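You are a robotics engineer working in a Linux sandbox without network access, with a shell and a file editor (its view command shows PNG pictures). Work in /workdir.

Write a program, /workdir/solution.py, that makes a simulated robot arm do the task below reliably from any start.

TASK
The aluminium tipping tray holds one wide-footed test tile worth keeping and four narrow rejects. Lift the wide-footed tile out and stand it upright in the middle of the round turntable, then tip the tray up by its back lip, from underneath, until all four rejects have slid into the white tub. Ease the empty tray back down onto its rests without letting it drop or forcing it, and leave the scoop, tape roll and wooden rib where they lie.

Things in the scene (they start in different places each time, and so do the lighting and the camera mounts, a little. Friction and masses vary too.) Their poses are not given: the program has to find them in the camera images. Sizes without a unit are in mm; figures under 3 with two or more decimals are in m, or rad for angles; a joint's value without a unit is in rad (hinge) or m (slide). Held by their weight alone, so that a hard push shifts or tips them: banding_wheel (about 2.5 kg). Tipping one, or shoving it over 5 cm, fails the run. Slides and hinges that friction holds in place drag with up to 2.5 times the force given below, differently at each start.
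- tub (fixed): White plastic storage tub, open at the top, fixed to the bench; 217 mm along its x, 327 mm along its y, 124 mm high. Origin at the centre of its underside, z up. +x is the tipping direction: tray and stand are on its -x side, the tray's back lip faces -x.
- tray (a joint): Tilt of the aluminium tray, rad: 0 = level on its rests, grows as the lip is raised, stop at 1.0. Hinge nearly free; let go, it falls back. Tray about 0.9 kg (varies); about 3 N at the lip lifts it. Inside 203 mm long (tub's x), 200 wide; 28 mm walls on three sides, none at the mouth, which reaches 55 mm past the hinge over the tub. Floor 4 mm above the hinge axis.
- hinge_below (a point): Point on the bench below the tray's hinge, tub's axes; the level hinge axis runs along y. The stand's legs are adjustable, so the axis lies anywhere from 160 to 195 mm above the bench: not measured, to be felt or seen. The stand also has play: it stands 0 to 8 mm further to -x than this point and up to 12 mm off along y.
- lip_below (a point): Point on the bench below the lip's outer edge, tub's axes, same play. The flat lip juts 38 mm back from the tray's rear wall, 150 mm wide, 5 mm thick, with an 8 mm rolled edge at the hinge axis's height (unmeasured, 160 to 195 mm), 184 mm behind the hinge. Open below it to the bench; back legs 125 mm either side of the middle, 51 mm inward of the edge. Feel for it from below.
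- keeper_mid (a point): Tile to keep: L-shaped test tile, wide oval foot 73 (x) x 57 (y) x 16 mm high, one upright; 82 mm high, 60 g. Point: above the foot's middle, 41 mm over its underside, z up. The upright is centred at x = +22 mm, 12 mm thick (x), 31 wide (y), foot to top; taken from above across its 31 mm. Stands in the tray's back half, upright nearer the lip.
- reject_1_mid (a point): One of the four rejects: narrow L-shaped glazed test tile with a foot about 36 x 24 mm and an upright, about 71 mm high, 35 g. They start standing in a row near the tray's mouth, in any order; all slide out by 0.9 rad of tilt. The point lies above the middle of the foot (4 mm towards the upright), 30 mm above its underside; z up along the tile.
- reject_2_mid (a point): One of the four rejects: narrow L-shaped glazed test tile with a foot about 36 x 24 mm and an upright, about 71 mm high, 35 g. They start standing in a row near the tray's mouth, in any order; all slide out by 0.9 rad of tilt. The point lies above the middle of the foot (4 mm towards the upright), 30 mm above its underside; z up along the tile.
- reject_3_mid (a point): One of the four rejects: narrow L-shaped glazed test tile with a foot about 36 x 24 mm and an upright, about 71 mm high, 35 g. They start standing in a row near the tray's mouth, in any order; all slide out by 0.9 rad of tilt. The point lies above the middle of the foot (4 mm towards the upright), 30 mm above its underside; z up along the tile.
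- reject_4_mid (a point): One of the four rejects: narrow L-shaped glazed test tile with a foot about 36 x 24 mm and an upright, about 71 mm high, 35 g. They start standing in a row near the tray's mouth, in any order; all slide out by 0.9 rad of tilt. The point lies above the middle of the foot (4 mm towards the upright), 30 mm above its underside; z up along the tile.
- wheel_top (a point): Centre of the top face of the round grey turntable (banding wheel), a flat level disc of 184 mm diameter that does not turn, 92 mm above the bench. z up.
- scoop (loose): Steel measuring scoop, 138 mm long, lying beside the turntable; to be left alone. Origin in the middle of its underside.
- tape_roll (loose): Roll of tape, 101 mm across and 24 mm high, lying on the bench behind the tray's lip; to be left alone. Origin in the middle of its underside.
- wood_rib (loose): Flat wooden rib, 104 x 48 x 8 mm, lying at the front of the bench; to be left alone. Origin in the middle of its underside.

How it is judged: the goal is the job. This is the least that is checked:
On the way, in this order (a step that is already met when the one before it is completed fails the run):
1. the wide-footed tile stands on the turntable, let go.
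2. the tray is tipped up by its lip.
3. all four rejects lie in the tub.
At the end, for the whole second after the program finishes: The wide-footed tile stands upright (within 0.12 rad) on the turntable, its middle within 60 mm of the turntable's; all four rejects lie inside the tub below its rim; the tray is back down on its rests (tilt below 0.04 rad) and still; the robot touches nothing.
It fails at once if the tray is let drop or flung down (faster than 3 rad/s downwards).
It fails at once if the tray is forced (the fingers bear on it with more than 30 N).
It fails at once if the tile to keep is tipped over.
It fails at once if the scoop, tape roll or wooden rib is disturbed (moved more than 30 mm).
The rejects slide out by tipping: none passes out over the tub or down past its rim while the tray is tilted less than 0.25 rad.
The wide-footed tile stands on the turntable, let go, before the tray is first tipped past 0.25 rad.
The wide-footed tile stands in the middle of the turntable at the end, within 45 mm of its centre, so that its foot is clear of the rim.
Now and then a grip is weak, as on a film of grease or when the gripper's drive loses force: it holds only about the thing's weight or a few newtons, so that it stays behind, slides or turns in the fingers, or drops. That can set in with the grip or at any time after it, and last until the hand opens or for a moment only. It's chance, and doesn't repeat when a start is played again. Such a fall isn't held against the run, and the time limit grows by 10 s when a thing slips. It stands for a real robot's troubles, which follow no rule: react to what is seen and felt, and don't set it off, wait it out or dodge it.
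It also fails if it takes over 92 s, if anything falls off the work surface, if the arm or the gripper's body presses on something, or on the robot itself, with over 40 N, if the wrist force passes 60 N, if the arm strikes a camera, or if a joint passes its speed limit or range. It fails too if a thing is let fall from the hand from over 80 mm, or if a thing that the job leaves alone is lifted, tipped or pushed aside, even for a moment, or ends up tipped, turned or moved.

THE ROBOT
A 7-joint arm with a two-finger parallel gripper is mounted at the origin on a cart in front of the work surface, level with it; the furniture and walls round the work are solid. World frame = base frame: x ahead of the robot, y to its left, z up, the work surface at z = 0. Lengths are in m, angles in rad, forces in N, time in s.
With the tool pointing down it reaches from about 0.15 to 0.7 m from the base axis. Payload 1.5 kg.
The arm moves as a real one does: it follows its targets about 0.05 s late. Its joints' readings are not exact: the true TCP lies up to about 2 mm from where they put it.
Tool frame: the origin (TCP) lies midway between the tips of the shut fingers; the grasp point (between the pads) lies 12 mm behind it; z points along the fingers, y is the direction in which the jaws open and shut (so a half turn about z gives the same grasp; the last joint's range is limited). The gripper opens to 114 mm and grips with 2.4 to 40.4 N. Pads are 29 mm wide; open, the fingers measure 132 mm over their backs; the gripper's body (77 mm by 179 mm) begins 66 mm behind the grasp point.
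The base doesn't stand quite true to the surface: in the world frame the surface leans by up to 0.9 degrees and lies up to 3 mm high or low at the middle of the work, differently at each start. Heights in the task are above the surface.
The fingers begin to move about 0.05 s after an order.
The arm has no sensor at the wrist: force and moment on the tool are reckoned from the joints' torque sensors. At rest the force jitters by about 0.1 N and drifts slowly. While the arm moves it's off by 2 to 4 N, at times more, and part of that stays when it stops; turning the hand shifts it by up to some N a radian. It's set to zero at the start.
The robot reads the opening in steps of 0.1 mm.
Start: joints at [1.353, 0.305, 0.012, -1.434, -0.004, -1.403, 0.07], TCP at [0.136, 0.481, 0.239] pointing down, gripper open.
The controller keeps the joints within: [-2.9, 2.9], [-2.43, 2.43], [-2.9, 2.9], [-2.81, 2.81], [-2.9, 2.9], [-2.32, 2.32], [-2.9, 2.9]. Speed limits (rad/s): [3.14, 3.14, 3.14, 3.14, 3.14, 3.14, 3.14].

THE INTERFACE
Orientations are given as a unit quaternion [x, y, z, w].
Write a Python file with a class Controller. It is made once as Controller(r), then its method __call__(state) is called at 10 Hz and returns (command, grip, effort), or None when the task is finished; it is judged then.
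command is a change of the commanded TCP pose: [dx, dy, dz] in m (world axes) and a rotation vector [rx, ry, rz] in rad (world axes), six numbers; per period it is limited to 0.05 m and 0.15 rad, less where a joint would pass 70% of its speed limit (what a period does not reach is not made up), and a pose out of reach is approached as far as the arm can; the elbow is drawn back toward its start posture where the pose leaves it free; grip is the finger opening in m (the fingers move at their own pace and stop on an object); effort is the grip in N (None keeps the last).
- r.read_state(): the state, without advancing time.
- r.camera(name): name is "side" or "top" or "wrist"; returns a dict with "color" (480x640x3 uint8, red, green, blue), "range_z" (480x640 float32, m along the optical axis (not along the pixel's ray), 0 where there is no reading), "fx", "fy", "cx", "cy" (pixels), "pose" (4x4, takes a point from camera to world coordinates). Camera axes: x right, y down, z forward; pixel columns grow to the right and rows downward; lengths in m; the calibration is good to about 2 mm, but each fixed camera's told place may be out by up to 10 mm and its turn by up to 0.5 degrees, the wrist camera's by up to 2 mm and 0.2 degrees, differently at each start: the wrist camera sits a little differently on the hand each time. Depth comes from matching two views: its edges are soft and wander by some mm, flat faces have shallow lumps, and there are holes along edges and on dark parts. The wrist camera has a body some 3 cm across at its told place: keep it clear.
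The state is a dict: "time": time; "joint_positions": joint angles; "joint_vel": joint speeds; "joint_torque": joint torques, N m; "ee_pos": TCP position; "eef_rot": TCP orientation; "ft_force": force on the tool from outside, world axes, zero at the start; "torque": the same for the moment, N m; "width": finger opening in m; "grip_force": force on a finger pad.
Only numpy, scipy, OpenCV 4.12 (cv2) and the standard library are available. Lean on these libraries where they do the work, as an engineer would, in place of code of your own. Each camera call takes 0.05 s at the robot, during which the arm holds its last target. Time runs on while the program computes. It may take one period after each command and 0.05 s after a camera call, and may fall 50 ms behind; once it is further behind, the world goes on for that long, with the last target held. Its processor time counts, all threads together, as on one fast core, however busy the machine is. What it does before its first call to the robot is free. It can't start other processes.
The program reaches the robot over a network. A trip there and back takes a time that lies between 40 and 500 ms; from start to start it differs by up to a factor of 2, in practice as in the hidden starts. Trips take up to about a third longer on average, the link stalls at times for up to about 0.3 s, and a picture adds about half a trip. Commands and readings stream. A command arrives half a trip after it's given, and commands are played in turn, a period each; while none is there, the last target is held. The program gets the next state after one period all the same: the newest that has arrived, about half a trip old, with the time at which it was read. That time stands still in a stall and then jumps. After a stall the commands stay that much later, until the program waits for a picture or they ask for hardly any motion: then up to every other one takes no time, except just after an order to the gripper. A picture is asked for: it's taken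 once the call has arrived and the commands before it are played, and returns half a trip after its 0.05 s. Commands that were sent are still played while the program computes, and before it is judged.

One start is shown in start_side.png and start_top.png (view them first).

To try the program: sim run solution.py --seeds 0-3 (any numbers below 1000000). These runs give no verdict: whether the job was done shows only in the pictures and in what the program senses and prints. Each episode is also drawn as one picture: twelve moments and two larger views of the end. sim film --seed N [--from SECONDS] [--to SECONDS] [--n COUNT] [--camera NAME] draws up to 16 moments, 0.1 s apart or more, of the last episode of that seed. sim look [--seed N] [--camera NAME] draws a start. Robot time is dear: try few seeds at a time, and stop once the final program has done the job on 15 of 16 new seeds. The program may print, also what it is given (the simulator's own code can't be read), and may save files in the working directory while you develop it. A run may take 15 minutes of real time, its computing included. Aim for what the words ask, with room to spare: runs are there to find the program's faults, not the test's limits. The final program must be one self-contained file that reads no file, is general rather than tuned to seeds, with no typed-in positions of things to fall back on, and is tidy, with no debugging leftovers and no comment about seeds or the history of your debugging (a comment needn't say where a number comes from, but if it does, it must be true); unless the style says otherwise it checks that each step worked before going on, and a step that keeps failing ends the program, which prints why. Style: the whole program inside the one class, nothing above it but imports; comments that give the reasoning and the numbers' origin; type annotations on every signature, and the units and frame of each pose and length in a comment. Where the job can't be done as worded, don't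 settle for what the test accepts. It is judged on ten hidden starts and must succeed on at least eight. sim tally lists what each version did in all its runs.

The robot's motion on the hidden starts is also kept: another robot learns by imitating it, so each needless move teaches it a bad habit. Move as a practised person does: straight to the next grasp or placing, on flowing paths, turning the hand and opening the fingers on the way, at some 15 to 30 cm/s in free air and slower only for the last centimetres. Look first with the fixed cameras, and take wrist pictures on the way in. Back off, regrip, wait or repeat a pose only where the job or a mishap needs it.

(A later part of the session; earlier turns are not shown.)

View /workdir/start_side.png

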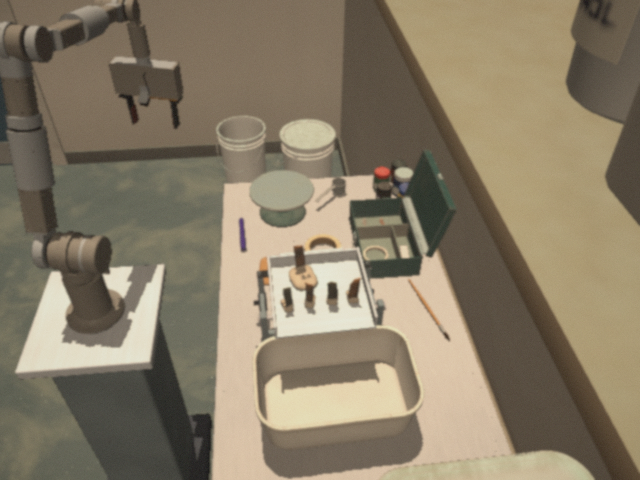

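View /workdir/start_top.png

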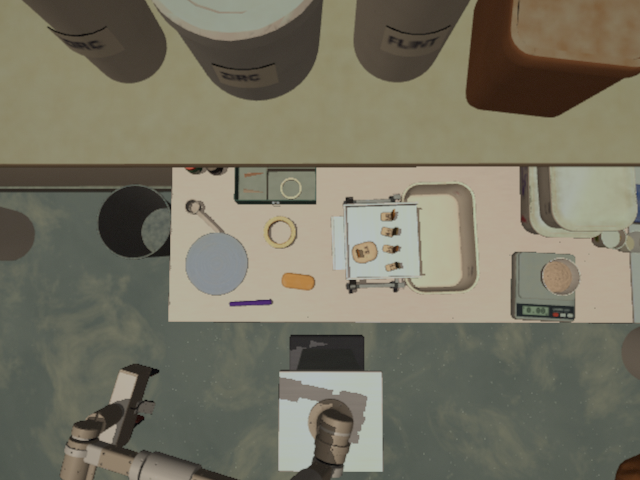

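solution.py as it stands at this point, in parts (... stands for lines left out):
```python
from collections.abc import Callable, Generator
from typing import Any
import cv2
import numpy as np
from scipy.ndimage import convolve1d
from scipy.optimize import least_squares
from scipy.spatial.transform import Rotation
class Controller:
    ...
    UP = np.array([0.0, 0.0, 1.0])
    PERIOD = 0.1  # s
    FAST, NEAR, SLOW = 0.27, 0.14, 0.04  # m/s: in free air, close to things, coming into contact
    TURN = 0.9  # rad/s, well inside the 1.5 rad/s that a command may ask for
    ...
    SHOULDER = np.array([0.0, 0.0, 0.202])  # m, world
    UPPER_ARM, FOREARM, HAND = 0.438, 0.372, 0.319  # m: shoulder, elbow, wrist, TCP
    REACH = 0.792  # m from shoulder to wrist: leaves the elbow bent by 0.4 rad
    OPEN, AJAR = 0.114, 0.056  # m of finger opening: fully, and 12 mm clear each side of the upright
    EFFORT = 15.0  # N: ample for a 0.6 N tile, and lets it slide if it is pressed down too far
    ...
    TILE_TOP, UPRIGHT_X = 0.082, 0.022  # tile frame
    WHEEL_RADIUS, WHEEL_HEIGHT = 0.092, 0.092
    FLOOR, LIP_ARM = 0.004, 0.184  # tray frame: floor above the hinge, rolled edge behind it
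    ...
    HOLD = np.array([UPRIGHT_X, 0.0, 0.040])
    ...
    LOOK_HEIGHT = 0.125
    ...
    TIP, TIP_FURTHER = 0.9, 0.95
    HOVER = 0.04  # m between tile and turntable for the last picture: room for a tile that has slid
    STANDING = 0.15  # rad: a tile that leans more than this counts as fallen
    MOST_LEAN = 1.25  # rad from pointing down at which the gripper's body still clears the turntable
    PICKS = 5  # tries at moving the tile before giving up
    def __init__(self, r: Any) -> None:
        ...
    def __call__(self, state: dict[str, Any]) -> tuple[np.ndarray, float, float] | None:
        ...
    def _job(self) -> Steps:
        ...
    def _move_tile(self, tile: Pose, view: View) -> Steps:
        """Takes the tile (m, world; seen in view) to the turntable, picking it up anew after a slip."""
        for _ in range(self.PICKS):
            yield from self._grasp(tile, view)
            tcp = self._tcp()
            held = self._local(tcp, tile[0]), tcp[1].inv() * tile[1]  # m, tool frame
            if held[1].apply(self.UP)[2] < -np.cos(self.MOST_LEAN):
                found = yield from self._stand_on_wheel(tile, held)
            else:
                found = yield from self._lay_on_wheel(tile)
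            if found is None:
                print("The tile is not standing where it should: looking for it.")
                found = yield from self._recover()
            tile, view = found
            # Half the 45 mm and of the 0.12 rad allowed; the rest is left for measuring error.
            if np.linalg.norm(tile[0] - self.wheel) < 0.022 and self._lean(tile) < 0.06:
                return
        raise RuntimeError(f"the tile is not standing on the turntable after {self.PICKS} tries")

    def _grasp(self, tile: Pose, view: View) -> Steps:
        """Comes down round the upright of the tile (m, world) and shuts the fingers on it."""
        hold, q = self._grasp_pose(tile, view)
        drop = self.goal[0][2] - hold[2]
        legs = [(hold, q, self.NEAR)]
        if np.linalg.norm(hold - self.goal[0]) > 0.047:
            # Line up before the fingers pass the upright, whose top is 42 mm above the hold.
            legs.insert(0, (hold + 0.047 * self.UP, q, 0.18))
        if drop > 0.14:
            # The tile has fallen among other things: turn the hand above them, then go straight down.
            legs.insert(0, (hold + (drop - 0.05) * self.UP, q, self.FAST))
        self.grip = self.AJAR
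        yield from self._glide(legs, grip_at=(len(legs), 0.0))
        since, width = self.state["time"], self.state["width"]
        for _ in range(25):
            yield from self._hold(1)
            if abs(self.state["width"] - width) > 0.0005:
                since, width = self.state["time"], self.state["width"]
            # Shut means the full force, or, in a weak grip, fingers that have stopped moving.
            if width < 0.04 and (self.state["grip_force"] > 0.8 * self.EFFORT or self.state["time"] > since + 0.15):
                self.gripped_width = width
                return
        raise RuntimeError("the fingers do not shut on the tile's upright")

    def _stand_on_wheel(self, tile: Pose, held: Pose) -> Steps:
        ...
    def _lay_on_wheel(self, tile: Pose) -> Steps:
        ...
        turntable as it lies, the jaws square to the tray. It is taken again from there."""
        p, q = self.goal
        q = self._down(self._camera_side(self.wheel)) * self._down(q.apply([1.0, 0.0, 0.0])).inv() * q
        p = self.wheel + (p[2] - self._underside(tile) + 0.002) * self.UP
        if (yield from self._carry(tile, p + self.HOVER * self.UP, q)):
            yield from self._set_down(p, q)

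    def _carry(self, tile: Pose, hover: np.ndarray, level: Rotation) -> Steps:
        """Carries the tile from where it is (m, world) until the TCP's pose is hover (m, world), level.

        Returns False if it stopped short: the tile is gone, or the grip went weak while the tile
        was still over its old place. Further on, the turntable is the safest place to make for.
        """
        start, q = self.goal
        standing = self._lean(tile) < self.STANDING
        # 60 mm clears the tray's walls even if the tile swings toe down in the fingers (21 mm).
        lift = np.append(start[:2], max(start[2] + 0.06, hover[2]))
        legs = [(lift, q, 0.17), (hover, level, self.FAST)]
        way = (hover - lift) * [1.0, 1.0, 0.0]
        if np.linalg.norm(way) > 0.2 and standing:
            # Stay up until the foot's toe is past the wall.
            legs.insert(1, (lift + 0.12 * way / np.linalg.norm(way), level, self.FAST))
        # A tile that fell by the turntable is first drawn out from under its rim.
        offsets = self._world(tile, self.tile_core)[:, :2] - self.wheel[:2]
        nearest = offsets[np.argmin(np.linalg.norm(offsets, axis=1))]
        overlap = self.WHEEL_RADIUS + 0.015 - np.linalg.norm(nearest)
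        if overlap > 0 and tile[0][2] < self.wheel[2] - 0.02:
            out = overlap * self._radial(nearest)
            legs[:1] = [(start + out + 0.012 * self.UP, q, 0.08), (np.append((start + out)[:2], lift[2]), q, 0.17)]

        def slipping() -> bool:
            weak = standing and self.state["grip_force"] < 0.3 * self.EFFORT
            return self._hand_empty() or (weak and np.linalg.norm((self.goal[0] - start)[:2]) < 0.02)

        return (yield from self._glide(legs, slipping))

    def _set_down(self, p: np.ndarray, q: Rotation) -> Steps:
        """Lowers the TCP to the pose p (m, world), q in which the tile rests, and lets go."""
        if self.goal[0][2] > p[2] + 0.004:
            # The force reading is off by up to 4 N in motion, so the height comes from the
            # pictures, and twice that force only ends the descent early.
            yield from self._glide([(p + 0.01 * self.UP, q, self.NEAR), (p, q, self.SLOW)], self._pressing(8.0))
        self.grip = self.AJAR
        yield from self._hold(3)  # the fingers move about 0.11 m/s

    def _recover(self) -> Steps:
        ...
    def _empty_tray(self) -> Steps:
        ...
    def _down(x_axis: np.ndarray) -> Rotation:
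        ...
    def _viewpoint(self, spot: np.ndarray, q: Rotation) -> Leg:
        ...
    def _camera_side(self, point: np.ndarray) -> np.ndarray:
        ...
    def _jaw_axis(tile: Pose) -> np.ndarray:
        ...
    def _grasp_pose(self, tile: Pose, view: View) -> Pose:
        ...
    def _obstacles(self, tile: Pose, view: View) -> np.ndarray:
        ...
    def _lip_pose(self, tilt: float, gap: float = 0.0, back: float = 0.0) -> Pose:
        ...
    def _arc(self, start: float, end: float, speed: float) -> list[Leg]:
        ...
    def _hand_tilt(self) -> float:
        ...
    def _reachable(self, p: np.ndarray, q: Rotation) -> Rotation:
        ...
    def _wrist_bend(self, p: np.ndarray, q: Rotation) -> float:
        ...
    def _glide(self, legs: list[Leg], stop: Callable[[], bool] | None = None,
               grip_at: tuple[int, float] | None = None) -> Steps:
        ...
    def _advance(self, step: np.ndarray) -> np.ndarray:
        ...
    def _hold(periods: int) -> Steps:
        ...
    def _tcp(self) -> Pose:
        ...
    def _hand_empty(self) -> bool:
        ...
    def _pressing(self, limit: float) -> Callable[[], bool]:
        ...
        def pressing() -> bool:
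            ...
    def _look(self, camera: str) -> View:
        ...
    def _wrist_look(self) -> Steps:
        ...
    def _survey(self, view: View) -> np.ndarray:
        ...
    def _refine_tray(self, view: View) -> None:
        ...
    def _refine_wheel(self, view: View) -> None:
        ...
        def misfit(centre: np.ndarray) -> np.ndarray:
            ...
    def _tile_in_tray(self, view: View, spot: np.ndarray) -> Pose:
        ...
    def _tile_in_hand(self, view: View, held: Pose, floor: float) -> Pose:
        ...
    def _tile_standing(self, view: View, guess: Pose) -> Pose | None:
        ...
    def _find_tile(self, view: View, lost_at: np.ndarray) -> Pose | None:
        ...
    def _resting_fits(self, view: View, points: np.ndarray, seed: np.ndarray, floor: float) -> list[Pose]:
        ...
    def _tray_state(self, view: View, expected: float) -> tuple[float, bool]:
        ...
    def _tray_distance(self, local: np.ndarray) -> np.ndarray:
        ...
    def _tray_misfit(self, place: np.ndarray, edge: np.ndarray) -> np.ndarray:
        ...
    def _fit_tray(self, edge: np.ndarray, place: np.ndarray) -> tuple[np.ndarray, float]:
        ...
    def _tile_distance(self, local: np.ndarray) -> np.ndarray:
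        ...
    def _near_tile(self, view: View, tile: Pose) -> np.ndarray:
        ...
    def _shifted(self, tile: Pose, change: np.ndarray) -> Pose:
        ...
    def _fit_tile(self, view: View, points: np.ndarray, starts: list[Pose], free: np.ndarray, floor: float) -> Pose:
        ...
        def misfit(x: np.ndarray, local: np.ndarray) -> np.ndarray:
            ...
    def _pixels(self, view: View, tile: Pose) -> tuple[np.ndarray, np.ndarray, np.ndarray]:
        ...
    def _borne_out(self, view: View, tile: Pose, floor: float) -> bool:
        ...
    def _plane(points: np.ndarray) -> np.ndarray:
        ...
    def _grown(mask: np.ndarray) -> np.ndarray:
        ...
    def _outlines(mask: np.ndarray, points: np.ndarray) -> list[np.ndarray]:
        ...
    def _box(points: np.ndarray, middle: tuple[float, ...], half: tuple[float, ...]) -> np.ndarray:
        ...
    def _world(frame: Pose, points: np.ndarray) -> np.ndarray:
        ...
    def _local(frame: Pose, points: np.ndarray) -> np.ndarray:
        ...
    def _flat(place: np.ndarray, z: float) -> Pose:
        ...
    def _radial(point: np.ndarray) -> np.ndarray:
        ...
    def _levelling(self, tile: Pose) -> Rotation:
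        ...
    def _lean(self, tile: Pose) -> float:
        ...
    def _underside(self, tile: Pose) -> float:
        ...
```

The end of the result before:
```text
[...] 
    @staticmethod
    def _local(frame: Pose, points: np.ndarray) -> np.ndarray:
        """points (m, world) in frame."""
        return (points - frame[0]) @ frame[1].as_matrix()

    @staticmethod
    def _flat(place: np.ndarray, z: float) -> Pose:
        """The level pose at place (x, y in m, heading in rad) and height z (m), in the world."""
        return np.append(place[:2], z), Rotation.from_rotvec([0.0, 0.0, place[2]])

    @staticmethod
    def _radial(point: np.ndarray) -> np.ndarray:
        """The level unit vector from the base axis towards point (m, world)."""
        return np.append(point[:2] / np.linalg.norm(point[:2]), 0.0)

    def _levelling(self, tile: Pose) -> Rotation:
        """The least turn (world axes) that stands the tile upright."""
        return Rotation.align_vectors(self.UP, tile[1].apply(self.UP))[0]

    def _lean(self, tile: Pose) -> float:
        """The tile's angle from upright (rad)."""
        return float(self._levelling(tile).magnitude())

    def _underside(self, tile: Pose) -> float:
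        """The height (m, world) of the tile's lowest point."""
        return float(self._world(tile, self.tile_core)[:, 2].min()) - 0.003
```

```bash
cd /workdir; python3 - <<'E'
exec(open('ed.py').read())
between("            # The force reading is off by up to 4 N","        self.grip = self.AJAR\n        yield from self._hold(3)",'''            legs = [(p + 0.01 * self.UP, q, self.NEAR), (p, q, self.SLOW)]
            if np.linalg.norm((p - self.goal[0])[:2]) > 0.015:
                # From this far to one side, a slanting descent could catch the foot on a wall.
                legs.insert(0, (np.append(p[:2], self.goal[0][2]), q, self.NEAR))
            # The force reading is off by up to 4 N in motion, so the height comes from the
            # pictures, and twice that force only ends the descent early.
            yield from self._glide(legs, self._pressing(8.0))
''')
rep('''        """Carries the tile from where it is (m, world) until the TCP's pose is hover (m, world), level.''','''        """Carries the tile (m, world) until the TCP is at hover (m, world) with the hand turned to end.''')
rep("hover: np.ndarray, level: Rotation","hover: np.ndarray, end: Rotation")
rep("(hover, level, self.FAST)]","(hover, end, self.FAST)]")
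rep("np.linalg.norm(way), level, self.FAST","np.linalg.norm(way), end, self.FAST")
rep("on the turntable after","on the turntable after")
save()
E
sed -n '/def _carry/,/def _survey/p' solution.py; awk 'length>120' solution.py
python3 - <<'E'
import pickle,glob,numpy as np,cv2
img=np.full((900,1600,3),255,np.uint8)
for k,f in enumerate(sorted(glob.glob('/workdir/data/r_*'))[-6:]):
    L=pickle.load(open(f,'rb'))['log'];t=np.array([s['time'] for s in L]);p=np.array([s['ee_pos'] for s in L]);F=np.array([s['ft_force'] for s in L]);q=np.array([s['joint_positions'] for s in L])
    v=np.linalg.norm(np.diff(p,axis=0),axis=1)/np.maximum(np.diff(t),1e-3);y=150*k+140
    cv2.polylines(img,[np.c_[t[1:]*90,y-v*350].astype(np.int32)],0,(0,0,0));cv2.polylines(img,[np.c_[t,y-np.linalg.norm(F,axis=1)*8].astype(float).dot(np.diag([90,1])).astype(np.int32)],0,(0,0,255));cv2.line(img,(0,y),(1600,y),(200,200,200))
    print(f[-16:],np.linalg.norm(F,axis=1).max().round(1),t[np.linalg.norm(F,axis=1).argmax()],q.min(0).round(2),q.max(0).round(2))
cv2.imwrite('/workdir/pics/s.png',img)
E
```

View /workdir/pics/s.png

```text
    def _carry(self, tile: Pose, hover: np.ndarray, end: Rotation) -> Steps:
        """Carries the tile (m, world) until the TCP is at hover (m, world) with the hand turned to end.

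        Returns False if it stopped short: the tile is gone, or the grip went weak while the tile
        was still over its old place. Further on, the turntable is the safest place to make for.
        """
        start, q = self.goal
        standing = self._lean(tile) < self.STANDING
        # 60 mm clears the tray's walls even if the tile swings toe down in the fingers (21 mm).
        lift = np.append(start[:2], max(start[2] + 0.06, hover[2]))
        legs = [(lift, q, 0.17), (hover, end, self.FAST)]
        way = (hover - lift) * [1.0, 1.0, 0.0]
        if np.linalg.norm(way) > 0.2 and standing:
            # Stay up until the foot's toe is past the wall.
            legs.insert(1, (lift + 0.12 * way / np.linalg.norm(way), end, self.FAST))
        # A tile that fell by the turntable is first drawn out from under its rim.
        offsets = self._world(tile, self.tile_core)[:, :2] - self.wheel[:2]
        nearest = offsets[np.argmin(np.linalg.norm(offsets, axis=1))]
        overlap = self.WHEEL_RADIUS + 0.015 - np.linalg.norm(nearest)
        if overlap > 0 and tile[0][2] < self.wheel[2] - 0.02:
            out = overlap * self._radial(nearest)
            legs[:1] = [(start + out + 0.012 * self.UP, q, 0.08), (np.append((start + out)[:2], lift[2]), q, 0.17)]

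        def slipping() -> bool:
            weak = standing and self.state["grip_force"] < 0.3 * self.EFFORT
            return self._hand_empty() or (weak and np.linalg.norm((self.goal[0] - start)[:2]) < 0.02)

        return (yield from self._glide(legs, slipping))

    def _set_down(self, p: np.ndarray, q: Rotation) -> Steps:
        """Lowers the TCP to the pose p (m, world), q in which the tile rests, and lets go."""
        if self.goal[0][2] > p[2] + 0.004:
            legs = [(p + 0.01 * self.UP, q, self.NEAR), (p, q, self.SLOW)]
            if np.linalg.norm((p - self.goal[0])[:2]) > 0.015:
                # From this far to one side, a slanting descent could catch the foot on a wall.
                legs.insert(0, (np.append(p[:2], self.goal[0][2]), q, self.NEAR))
            # The force reading is off by up to 4 N in motion, so the height comes from the
            # pictures, and twice that force only ends the descent early.
            yield from self._glide(legs, self._pressing(8.0))
        self.grip = self.AJAR
        yield from self._hold(3)  # the fingers move about 0.11 m/s

    def _recover(self) -> Steps:
        """Finds the tile that left the hand. Returns its pose (m, world) and the view that shows it."""
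        # It falls about where the hand was when the empty fingers were noticed, but may bounce;
        # each further picture also shows what the fingers hid in the one before.
        lost_at = np.append(self._tcp()[0][:2], self.tray[0][2] + self.FLOOR)
        q = self._down(self._camera_side(lost_at))
        legs = [(self.goal[0] + 0.04 * self.UP, self.goal[1], self.NEAR)]
        for shift in (-0.04, -0.16, 0.08):  # m along the tool's x
            legs.append(self._viewpoint(lost_at + q.apply([shift, 0.0, 0.0]), q))
            yield from self._glide(legs, grip_at=(1, self.OPEN))
            view = yield from self._wrist_look()
            tile = self._find_tile(view, lost_at)
            if tile is not None:
                return tile, view
            legs = []
        raise RuntimeError("the tile slipped out of the hand and is not to be seen")

    def _empty_tray(self) -> Steps:
        """Goes from the tile to the lip, tips the tray until it is empty, and eases it back down."""
        p, q = self.goal
        clear = np.append(p[:2], max(p[2], self.wheel[2] + self.TILE_TOP + 0.025))
        behind = self._lip_pose(0.0, gap=0.01, back=0.055)
        # 8 mm under the lip covers the errors of camera and arm; contact is made at a creep.
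        under = self._lip_pose(0.0, gap=0.008)
        legs = [(clear, q, 0.2), (*behind, self.FAST), (*under, self.NEAR), (*self._lip_pose(0.03), self.SLOW)]
        # Lifting takes 3 N, friction and reading error bring that to some 8 N; 30 N is forcing.
        jammed = self._pressing(18.0)
        free = yield from self._glide(legs + self._arc(0.03, self.TIP, 0.11), jammed, grip_at=(1, 0.0))
        trouble = "the hand met too much resistance at the tray"
        for last_chance in (False, True) if free else ():
            tilt, tiles_left = self._tray_state(self._look("side"), self._hand_tilt())
            if not tilt > self.TIP - 0.15:
                trouble = "the tray did not rise with the hand"
                break
            trouble = "a reject stays in the tipped tray" if tiles_left else ""
            if not tiles_left or last_chance:
                break
            further = self.TIP + np.clip(self.TIP_FURTHER - tilt, 0.0, 0.07)
            yield from self._glide([(*self._lip_pose(further), self.SLOW)], jammed)
            yield from self._hold(10)

        # Whatever has happened, the tray comes down on the fingers and lands at a creep.
        legs = [(*behind, self.NEAR)]
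        if np.linalg.norm(self.goal[0] - self._lip_pose(self._hand_tilt())[0]) < 0.02:
            legs = self._arc(self._hand_tilt(), 0.04, 0.14) + [(*under, self.SLOW)] + legs
        yield from self._glide(legs)
        if trouble:
            raise RuntimeError(trouble)
        if not self._tray_state(self._look("side"), 0.0)[0] < 0.06:  # 0.04 allowed, 0.02 of camera error
            raise RuntimeError("the tray has not come back down on its rests")

    # ---------------------------------------------------------------- hand poses

    @staticmethod
    def _down(x_axis: np.ndarray) -> Rotation:
        """The hand pointing down with its x along the level part of x_axis (world)."""
        return Rotation.from_euler("xz", [np.pi, np.arctan2(x_axis[1], x_axis[0])])

    def _viewpoint(self, spot: np.ndarray, q: Rotation) -> Leg:
        """The leg to where the hand, turned by q, sees spot (m, world) between its fingertips."""
        return spot + q.apply([0.03, 0.0, 0.0]) + self.LOOK_HEIGHT * self.UP, q, self.FAST

    def _camera_side(self, point: np.ndarray) -> np.ndarray:
        """The heading (world) for the tool's x at point (m, world): away from the tub and a little
        outwards. Within a quarter turn of this the last joint stays inside its range."""
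        return self.tray[1].apply([-1.0, 0.0, 0.0]) + 0.4 * self._radial(point)

    @staticmethod
    def _jaw_axis(tile: Pose) -> np.ndarray:
        """The axis (tile frame) to grip the tile (m, world) along: y, or x if it lies on its side."""
        return np.eye(3)[0 if abs(tile[1].apply([0.0, 1.0, 0.0])[2]) > 0.7 else 1]

    def _grasp_pose(self, tile: Pose, view: View) -> Pose:
        """The TCP's pose (m, world) for taking the tile (m, world) by its upright.

        That is from above, across the width. A fallen tile is taken across the width or thickness,
        whichever is level, with the hand leant so that pick and placing share the righting turn.
        """
        floor, points = self._underside(tile), self._obstacles(tile, view)
        spins = np.array([0.0, np.pi]) + np.pi / 2 * self._jaw_axis(tile)[0]
        angles = np.array([(spin, np.pi, lean) for spin in spins for lean in np.linspace(-2.2, 2.2, 45)])
        turns, leans = tile[1] * Rotation.from_euler("ZXY", angles), np.abs(angles[:, 2])  # leans: from the upright
        slants = np.arccos(np.clip(-turns.apply(self.UP)[:, 2], -1.0, 1.0))  # from the vertical
        usable = (slants < 1.1) & (leans < max(0.7, self._lean(tile) + 0.1))  # else it meets bench or foot
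        usable &= turns.apply([1.0, 0.0, 0.0]) @ self._camera_side(tile[0]) > 0
        # A lean that is too great for standing the tile up is the last resort.
        costs = np.where(leans < self.MOST_LEAN, slants ** 2 + 0.7 * leans ** 2, 10.0 + slants)
        # Middles and half sizes (m, tool frame) of fingers, body, camera and wrist, with some room.
        parts = [((0.0, 0.0, -0.037), (0.018, 0.042, 0.04)), ((0.0, 0.0, -0.142), (0.047, 0.098, 0.068)),
                 ((0.073, 0.016, -0.164), (0.03, 0.03, 0.03)), ((0.0, 0.0, -0.28), (0.055, 0.055, 0.09))]
        for option in np.flatnonzero(usable)[np.argsort(costs[usable])]:
            hold, q = self._world(tile, self.HOLD), turns[int(option)]
            # The lower corner of a finger, 14.5 mm from its middle, stays 4 mm off the surface.
            hold[2] = max(hold[2], floor + 0.004 + 0.0145 * abs(q.apply([1.0, 0.0, 0.0])[2]))
            swept = np.vstack([self._local((hold + rise * self.UP, q), points) for rise in (0.0, 0.05, 0.1)])
            if self._wrist_bend(hold, q) < 2.2 and sum(np.sum(self._box(swept, *part) < 0) for part in parts) < 3:
                return hold, q
        raise RuntimeError("there is no room for the hand where the tile has come to rest")

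    def _obstacles(self, tile: Pose, view: View) -> np.ndarray:
        """Points (m, world) that the hand must keep clear of when it takes the tile (m, world)."""
        # All that is seen except soft edges, the hand, the tile and what it rests on.
        sharp = cv2.morphologyEx(view["range_z"], cv2.MORPH_GRADIENT, np.ones((3, 3), np.uint8)) < 0.008
        seen = view["points"][::3, ::3][sharp[::3, ::3]]
        seen = seen[(self._local(self._tcp(), seen)[:, 2] > 0.01) & (seen[:, 2] > self._underside(tile) + 0.006)]
        seen = seen[self._tile_distance(self._local(tile, seen)) > 0.012]
        if tile[0][2] > self.tray[0][2] - 0.02:
            return seen
        # The hand may hide the tray, so its lip, and its rear with the legs, are added (tray frame).
        lip = np.mgrid[-0.19:-0.15:0.01, -0.08:0.081:0.01, 0.0:0.001].reshape(3, -1).T
        rear = np.mgrid[-0.15:0.0:0.03, -0.14:0.141:0.01, -0.15:0.031:0.03].reshape(3, -1).T
        return np.vstack([seen, self._world(self.tray, np.vstack([lip, rear]))])

    def _lip_pose(self, tilt: float, gap: float = 0.0, back: float = 0.0) -> Pose:
        """TCP pose (m, world) in which the shut fingers carry the lip with the tray at tilt (rad).

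        gap (m) drops the fingers away from the lip; back (m) draws them out along their length.
        """
        hinge, axes = self.tray
        ahead, left = axes.apply(np.eye(3)[:2])
        radial = self._radial(hinge - self.LIP_ARM * ahead)
        outward = left * np.sign(left @ radial)
        # Sloping down by 0.55 rad keeps wrist and camera above the things behind the tray. The
        # slope grows with the tilt and stays the steeper of the two, so that the rolled edge
        # rests on the fingers' flat side all the way.
        slope = 0.55 + 0.45 * tilt
        normal = np.sin(slope) * ahead + np.cos(slope) * self.UP
        inward = np.cos(slope) * ahead - np.sin(slope) * self.UP
        # Square behind a far tray the arm would be at full stretch, so the hand comes in from the
        # robot's side, turned about that flat side's normal, and 25 mm to that side of the middle.
        skew = np.clip(0.2 - ahead @ radial, 0.0, 0.4)
        along = np.cos(skew) * inward + np.sin(skew) * outward
        edge = hinge + self.LIP_ARM * (np.sin(tilt) * self.UP - np.cos(tilt) * ahead)
        # 18 mm is the rolled edge's radius plus half a finger's width; the tips reach 22 mm past it.
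        tcp = edge - (0.018 + gap) * normal + 0.022 * inward - 0.025 * outward - back * along
        return tcp, Rotation.from_matrix(np.column_stack([-normal, np.cross(normal, along), along]))

    def _arc(self, start: float, end: float, speed: float) -> list[Leg]:
        """Legs that take the lip from tilt start to tilt end (rad) at speed (m/s)."""
        return [(*self._lip_pose(tilt), speed) for tilt in np.linspace(start, end, 10)[1:]]

    def _hand_tilt(self) -> float:
        """The tray's tilt (rad) that goes with the commanded TCP position."""
        tilts = np.linspace(0.0, 1.0, 51)
        return float(tilts[np.argmin([np.linalg.norm(self._lip_pose(a)[0] - self.goal[0]) for a in tilts])])

    def _reachable(self, p: np.ndarray, q: Rotation) -> Rotation:
        """q, leant outwards just as far as the arm needs to put the TCP at p (m, world)."""
        axis = np.cross(self._radial(p), self.UP)
        for lean in np.arange(0.0, 0.4, 0.01):
            leant = Rotation.from_rotvec(lean * axis) * q
            if np.linalg.norm(p - self.HAND * leant.apply(self.UP) - self.SHOULDER) < self.REACH:
                return leant
        raise RuntimeError("a pose that the job needs is out of reach")

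    def _wrist_bend(self, p: np.ndarray, q: Rotation) -> float:
        """The angle (rad; 2.32 at most) between forearm and hand for the TCP pose p, q (m, world), elbow up."""
        span = p - self.HAND * q.apply(self.UP) - self.SHOULDER
        length = np.linalg.norm(span)
        at_wrist = np.arccos(min(1.0, (self.FOREARM ** 2 + length ** 2 - self.UPPER_ARM ** 2) / (2 * self.FOREARM * length)))
        rise = np.arcsin(span[2] / length) - at_wrist
        return float(np.arccos((np.cos(rise) * self._radial(span) + np.sin(rise) * self.UP) @ q.apply(self.UP)))

    # ---------------------------------------------------------------- moving and feeling

    def _glide(self, legs: list[Leg], stop: Callable[[], bool] | None = None,
               grip_at: tuple[int, float] | None = None) -> Steps:
        """One flowing move through the legs' waypoints. Returns False if stop() cut it short.

        grip_at: the number of a waypoint (from 1) and the opening (m) to order on passing it.
        """
        p0, q0 = self.goal
        knots, times = [np.append(p0, np.zeros(3))], [0.0]  # position (m) and turn from q0 (rad)
        for p, q, speed in legs:
            knots.append(np.append(p, (self._reachable(p, q) * q0.inv()).as_rotvec()))
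            shift, turn = np.linalg.norm((knots[-1] - knots[-2]).reshape(2, 3), axis=1)
            times.append(times[-1] + max(shift / speed, turn / self.TURN, 0.01))
        # Averaging the straight legs over half a second rounds the corners and eases both ends.
        periods = int(np.ceil((times[-1] + 0.4) / self.PERIOD))
        clock = np.linspace(-0.2, times[-1] + 0.2, 5 * periods + 1)
        path = np.column_stack([np.interp(clock, times, column) for column in np.transpose(knots)])
        path = convolve1d(path, np.hanning(25) / np.hanning(25).sum(), axis=0, mode="nearest")
        path[-1] = knots[-1]
        step = np.zeros(6)
        for now, row in zip(clock[5::5], path[5::5]):
            if stop is not None and stop():
                yield self._advance(0.5 * step)  # brakes over a period, not with a jolt
                return False
            if grip_at is not None and now > times[grip_at[0]]:
                self.grip = grip_at[1]
            turn = Rotation.from_rotvec(row[3:]) * q0 * self.goal[1].inv()
            step = np.append(row[:3] - self.goal[0], turn.as_rotvec())
            yield self._advance(step)
        return True

    def _advance(self, step: np.ndarray) -> np.ndarray:
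        """Books step (m and rad, world axes) onto the commanded pose and hands it on."""
        self.goal = self.goal[0] + step[:3], Rotation.from_rotvec(step[3:]) * self.goal[1]
        return step

    @staticmethod
    def _hold(periods: int) -> Steps:
        for _ in range(periods):
            yield np.zeros(6)

    def _tcp(self) -> Pose:
        """The TCP's pose as last read (m, world)."""
        return np.array(self.state["ee_pos"]), Rotation.from_quat(self.state["eef_rot"])

    def _hand_empty(self) -> bool:
        """Whether the fingers have shut well past where they rested on the tile, or met."""
        return self.state["width"] < max(0.003, 0.6 * self.gripped_width)

    def _pressing(self, limit: float) -> Callable[[], bool]:
        """A test of whether the force on the tool has changed by more than limit (N) from now."""
        rest = np.array(self.state["ft_force"])

        def pressing() -> bool:
            return bool(np.linalg.norm(self.state["ft_force"] - rest) > limit)

        return pressing

    # ---------------------------------------------------------------- pictures

    def _look(self, camera: str) -> View:
        view = self.robot.camera(camera)
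        self.state = self.robot.read_state()
        z = np.where(view["range_z"] > 0, view["range_z"], np.nan).astype(np.float32)
        u = ((np.arange(z.shape[1]) - view["cx"]) / view["fx"]).astype(np.float32)
        v = ((np.arange(z.shape[0]) - view["cy"]) / view["fy"]).astype(np.float32)
        return dict(view, points=cv2.transform(cv2.merge([z * u, z * v[:, None], z]), np.asarray(view["pose"])[:3]))

    def _wrist_look(self) -> Steps:
        """Returns a wrist view. The arm is at rest for it, so the commanded pose is reset to the
        one read: commands are only changes, and what the arm did not reach is not made up."""
        view = self._look("wrist")
        for _ in range(5):
            if np.linalg.norm(self._tcp()[0] - self.goal[0]) < 0.008:
                break
            yield from self._hold(1)  # the reading is stale, or the arm has yet to settle
        self.goal = self._tcp()
        return view

    def _survey(self, view: View) -> np.ndarray:
        at_wrist = np.arccos(min(1.0, (self.FOREARM ** 2 + length ** 2 - self.UPPER_ARM ** 2) / (2 * self.FOREARM * length)))
943.647_2071.pkl 10.0 3.025 [ 0.03  0.17 -0.28 -1.57 -0.85 -1.75 -1.36] [ 1.35  0.76  0.09 -0.79  0.09 -1.26  0.07]
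945.458_2072.pkl 9.2 12.45 [-0.02  0.2  -0.33 -1.53 -0.86 -1.88 -1.63] [ 1.35  0.82  0.1  -0.41  0.07 -1.23  0.07]
945.551_2073.pkl 8.0 5.0417 [-0.02  0.12 -0.29 -1.71 -0.85 -1.68 -1.72] [ 1.35  0.65  0.09 -0.98  0.1  -1.26  0.07]
947.759_2070.pkl 12.3 14.3583 [-0.05  0.14 -0.29 -1.6  -0.86 -1.68 -1.43] [ 1.35  0.82  0.09 -0.87  0.1  -1.2   0.07]
969.068_2110.pkl 7.4 12.7917 [-0.05  0.13 -0.32 -1.63 -0.87 -1.76 -1.65] [ 1.35  0.71  0.11 -0.79  0.1  -1.26  0.07]
969.995_2102.pkl 8.2 7.0 [-0.04  0.19 -0.31 -1.53 -0.83 -1.9  -1.6 ] [ 1.35  0.83  0.11 -0.45  0.08 -1.26  0.07]
```

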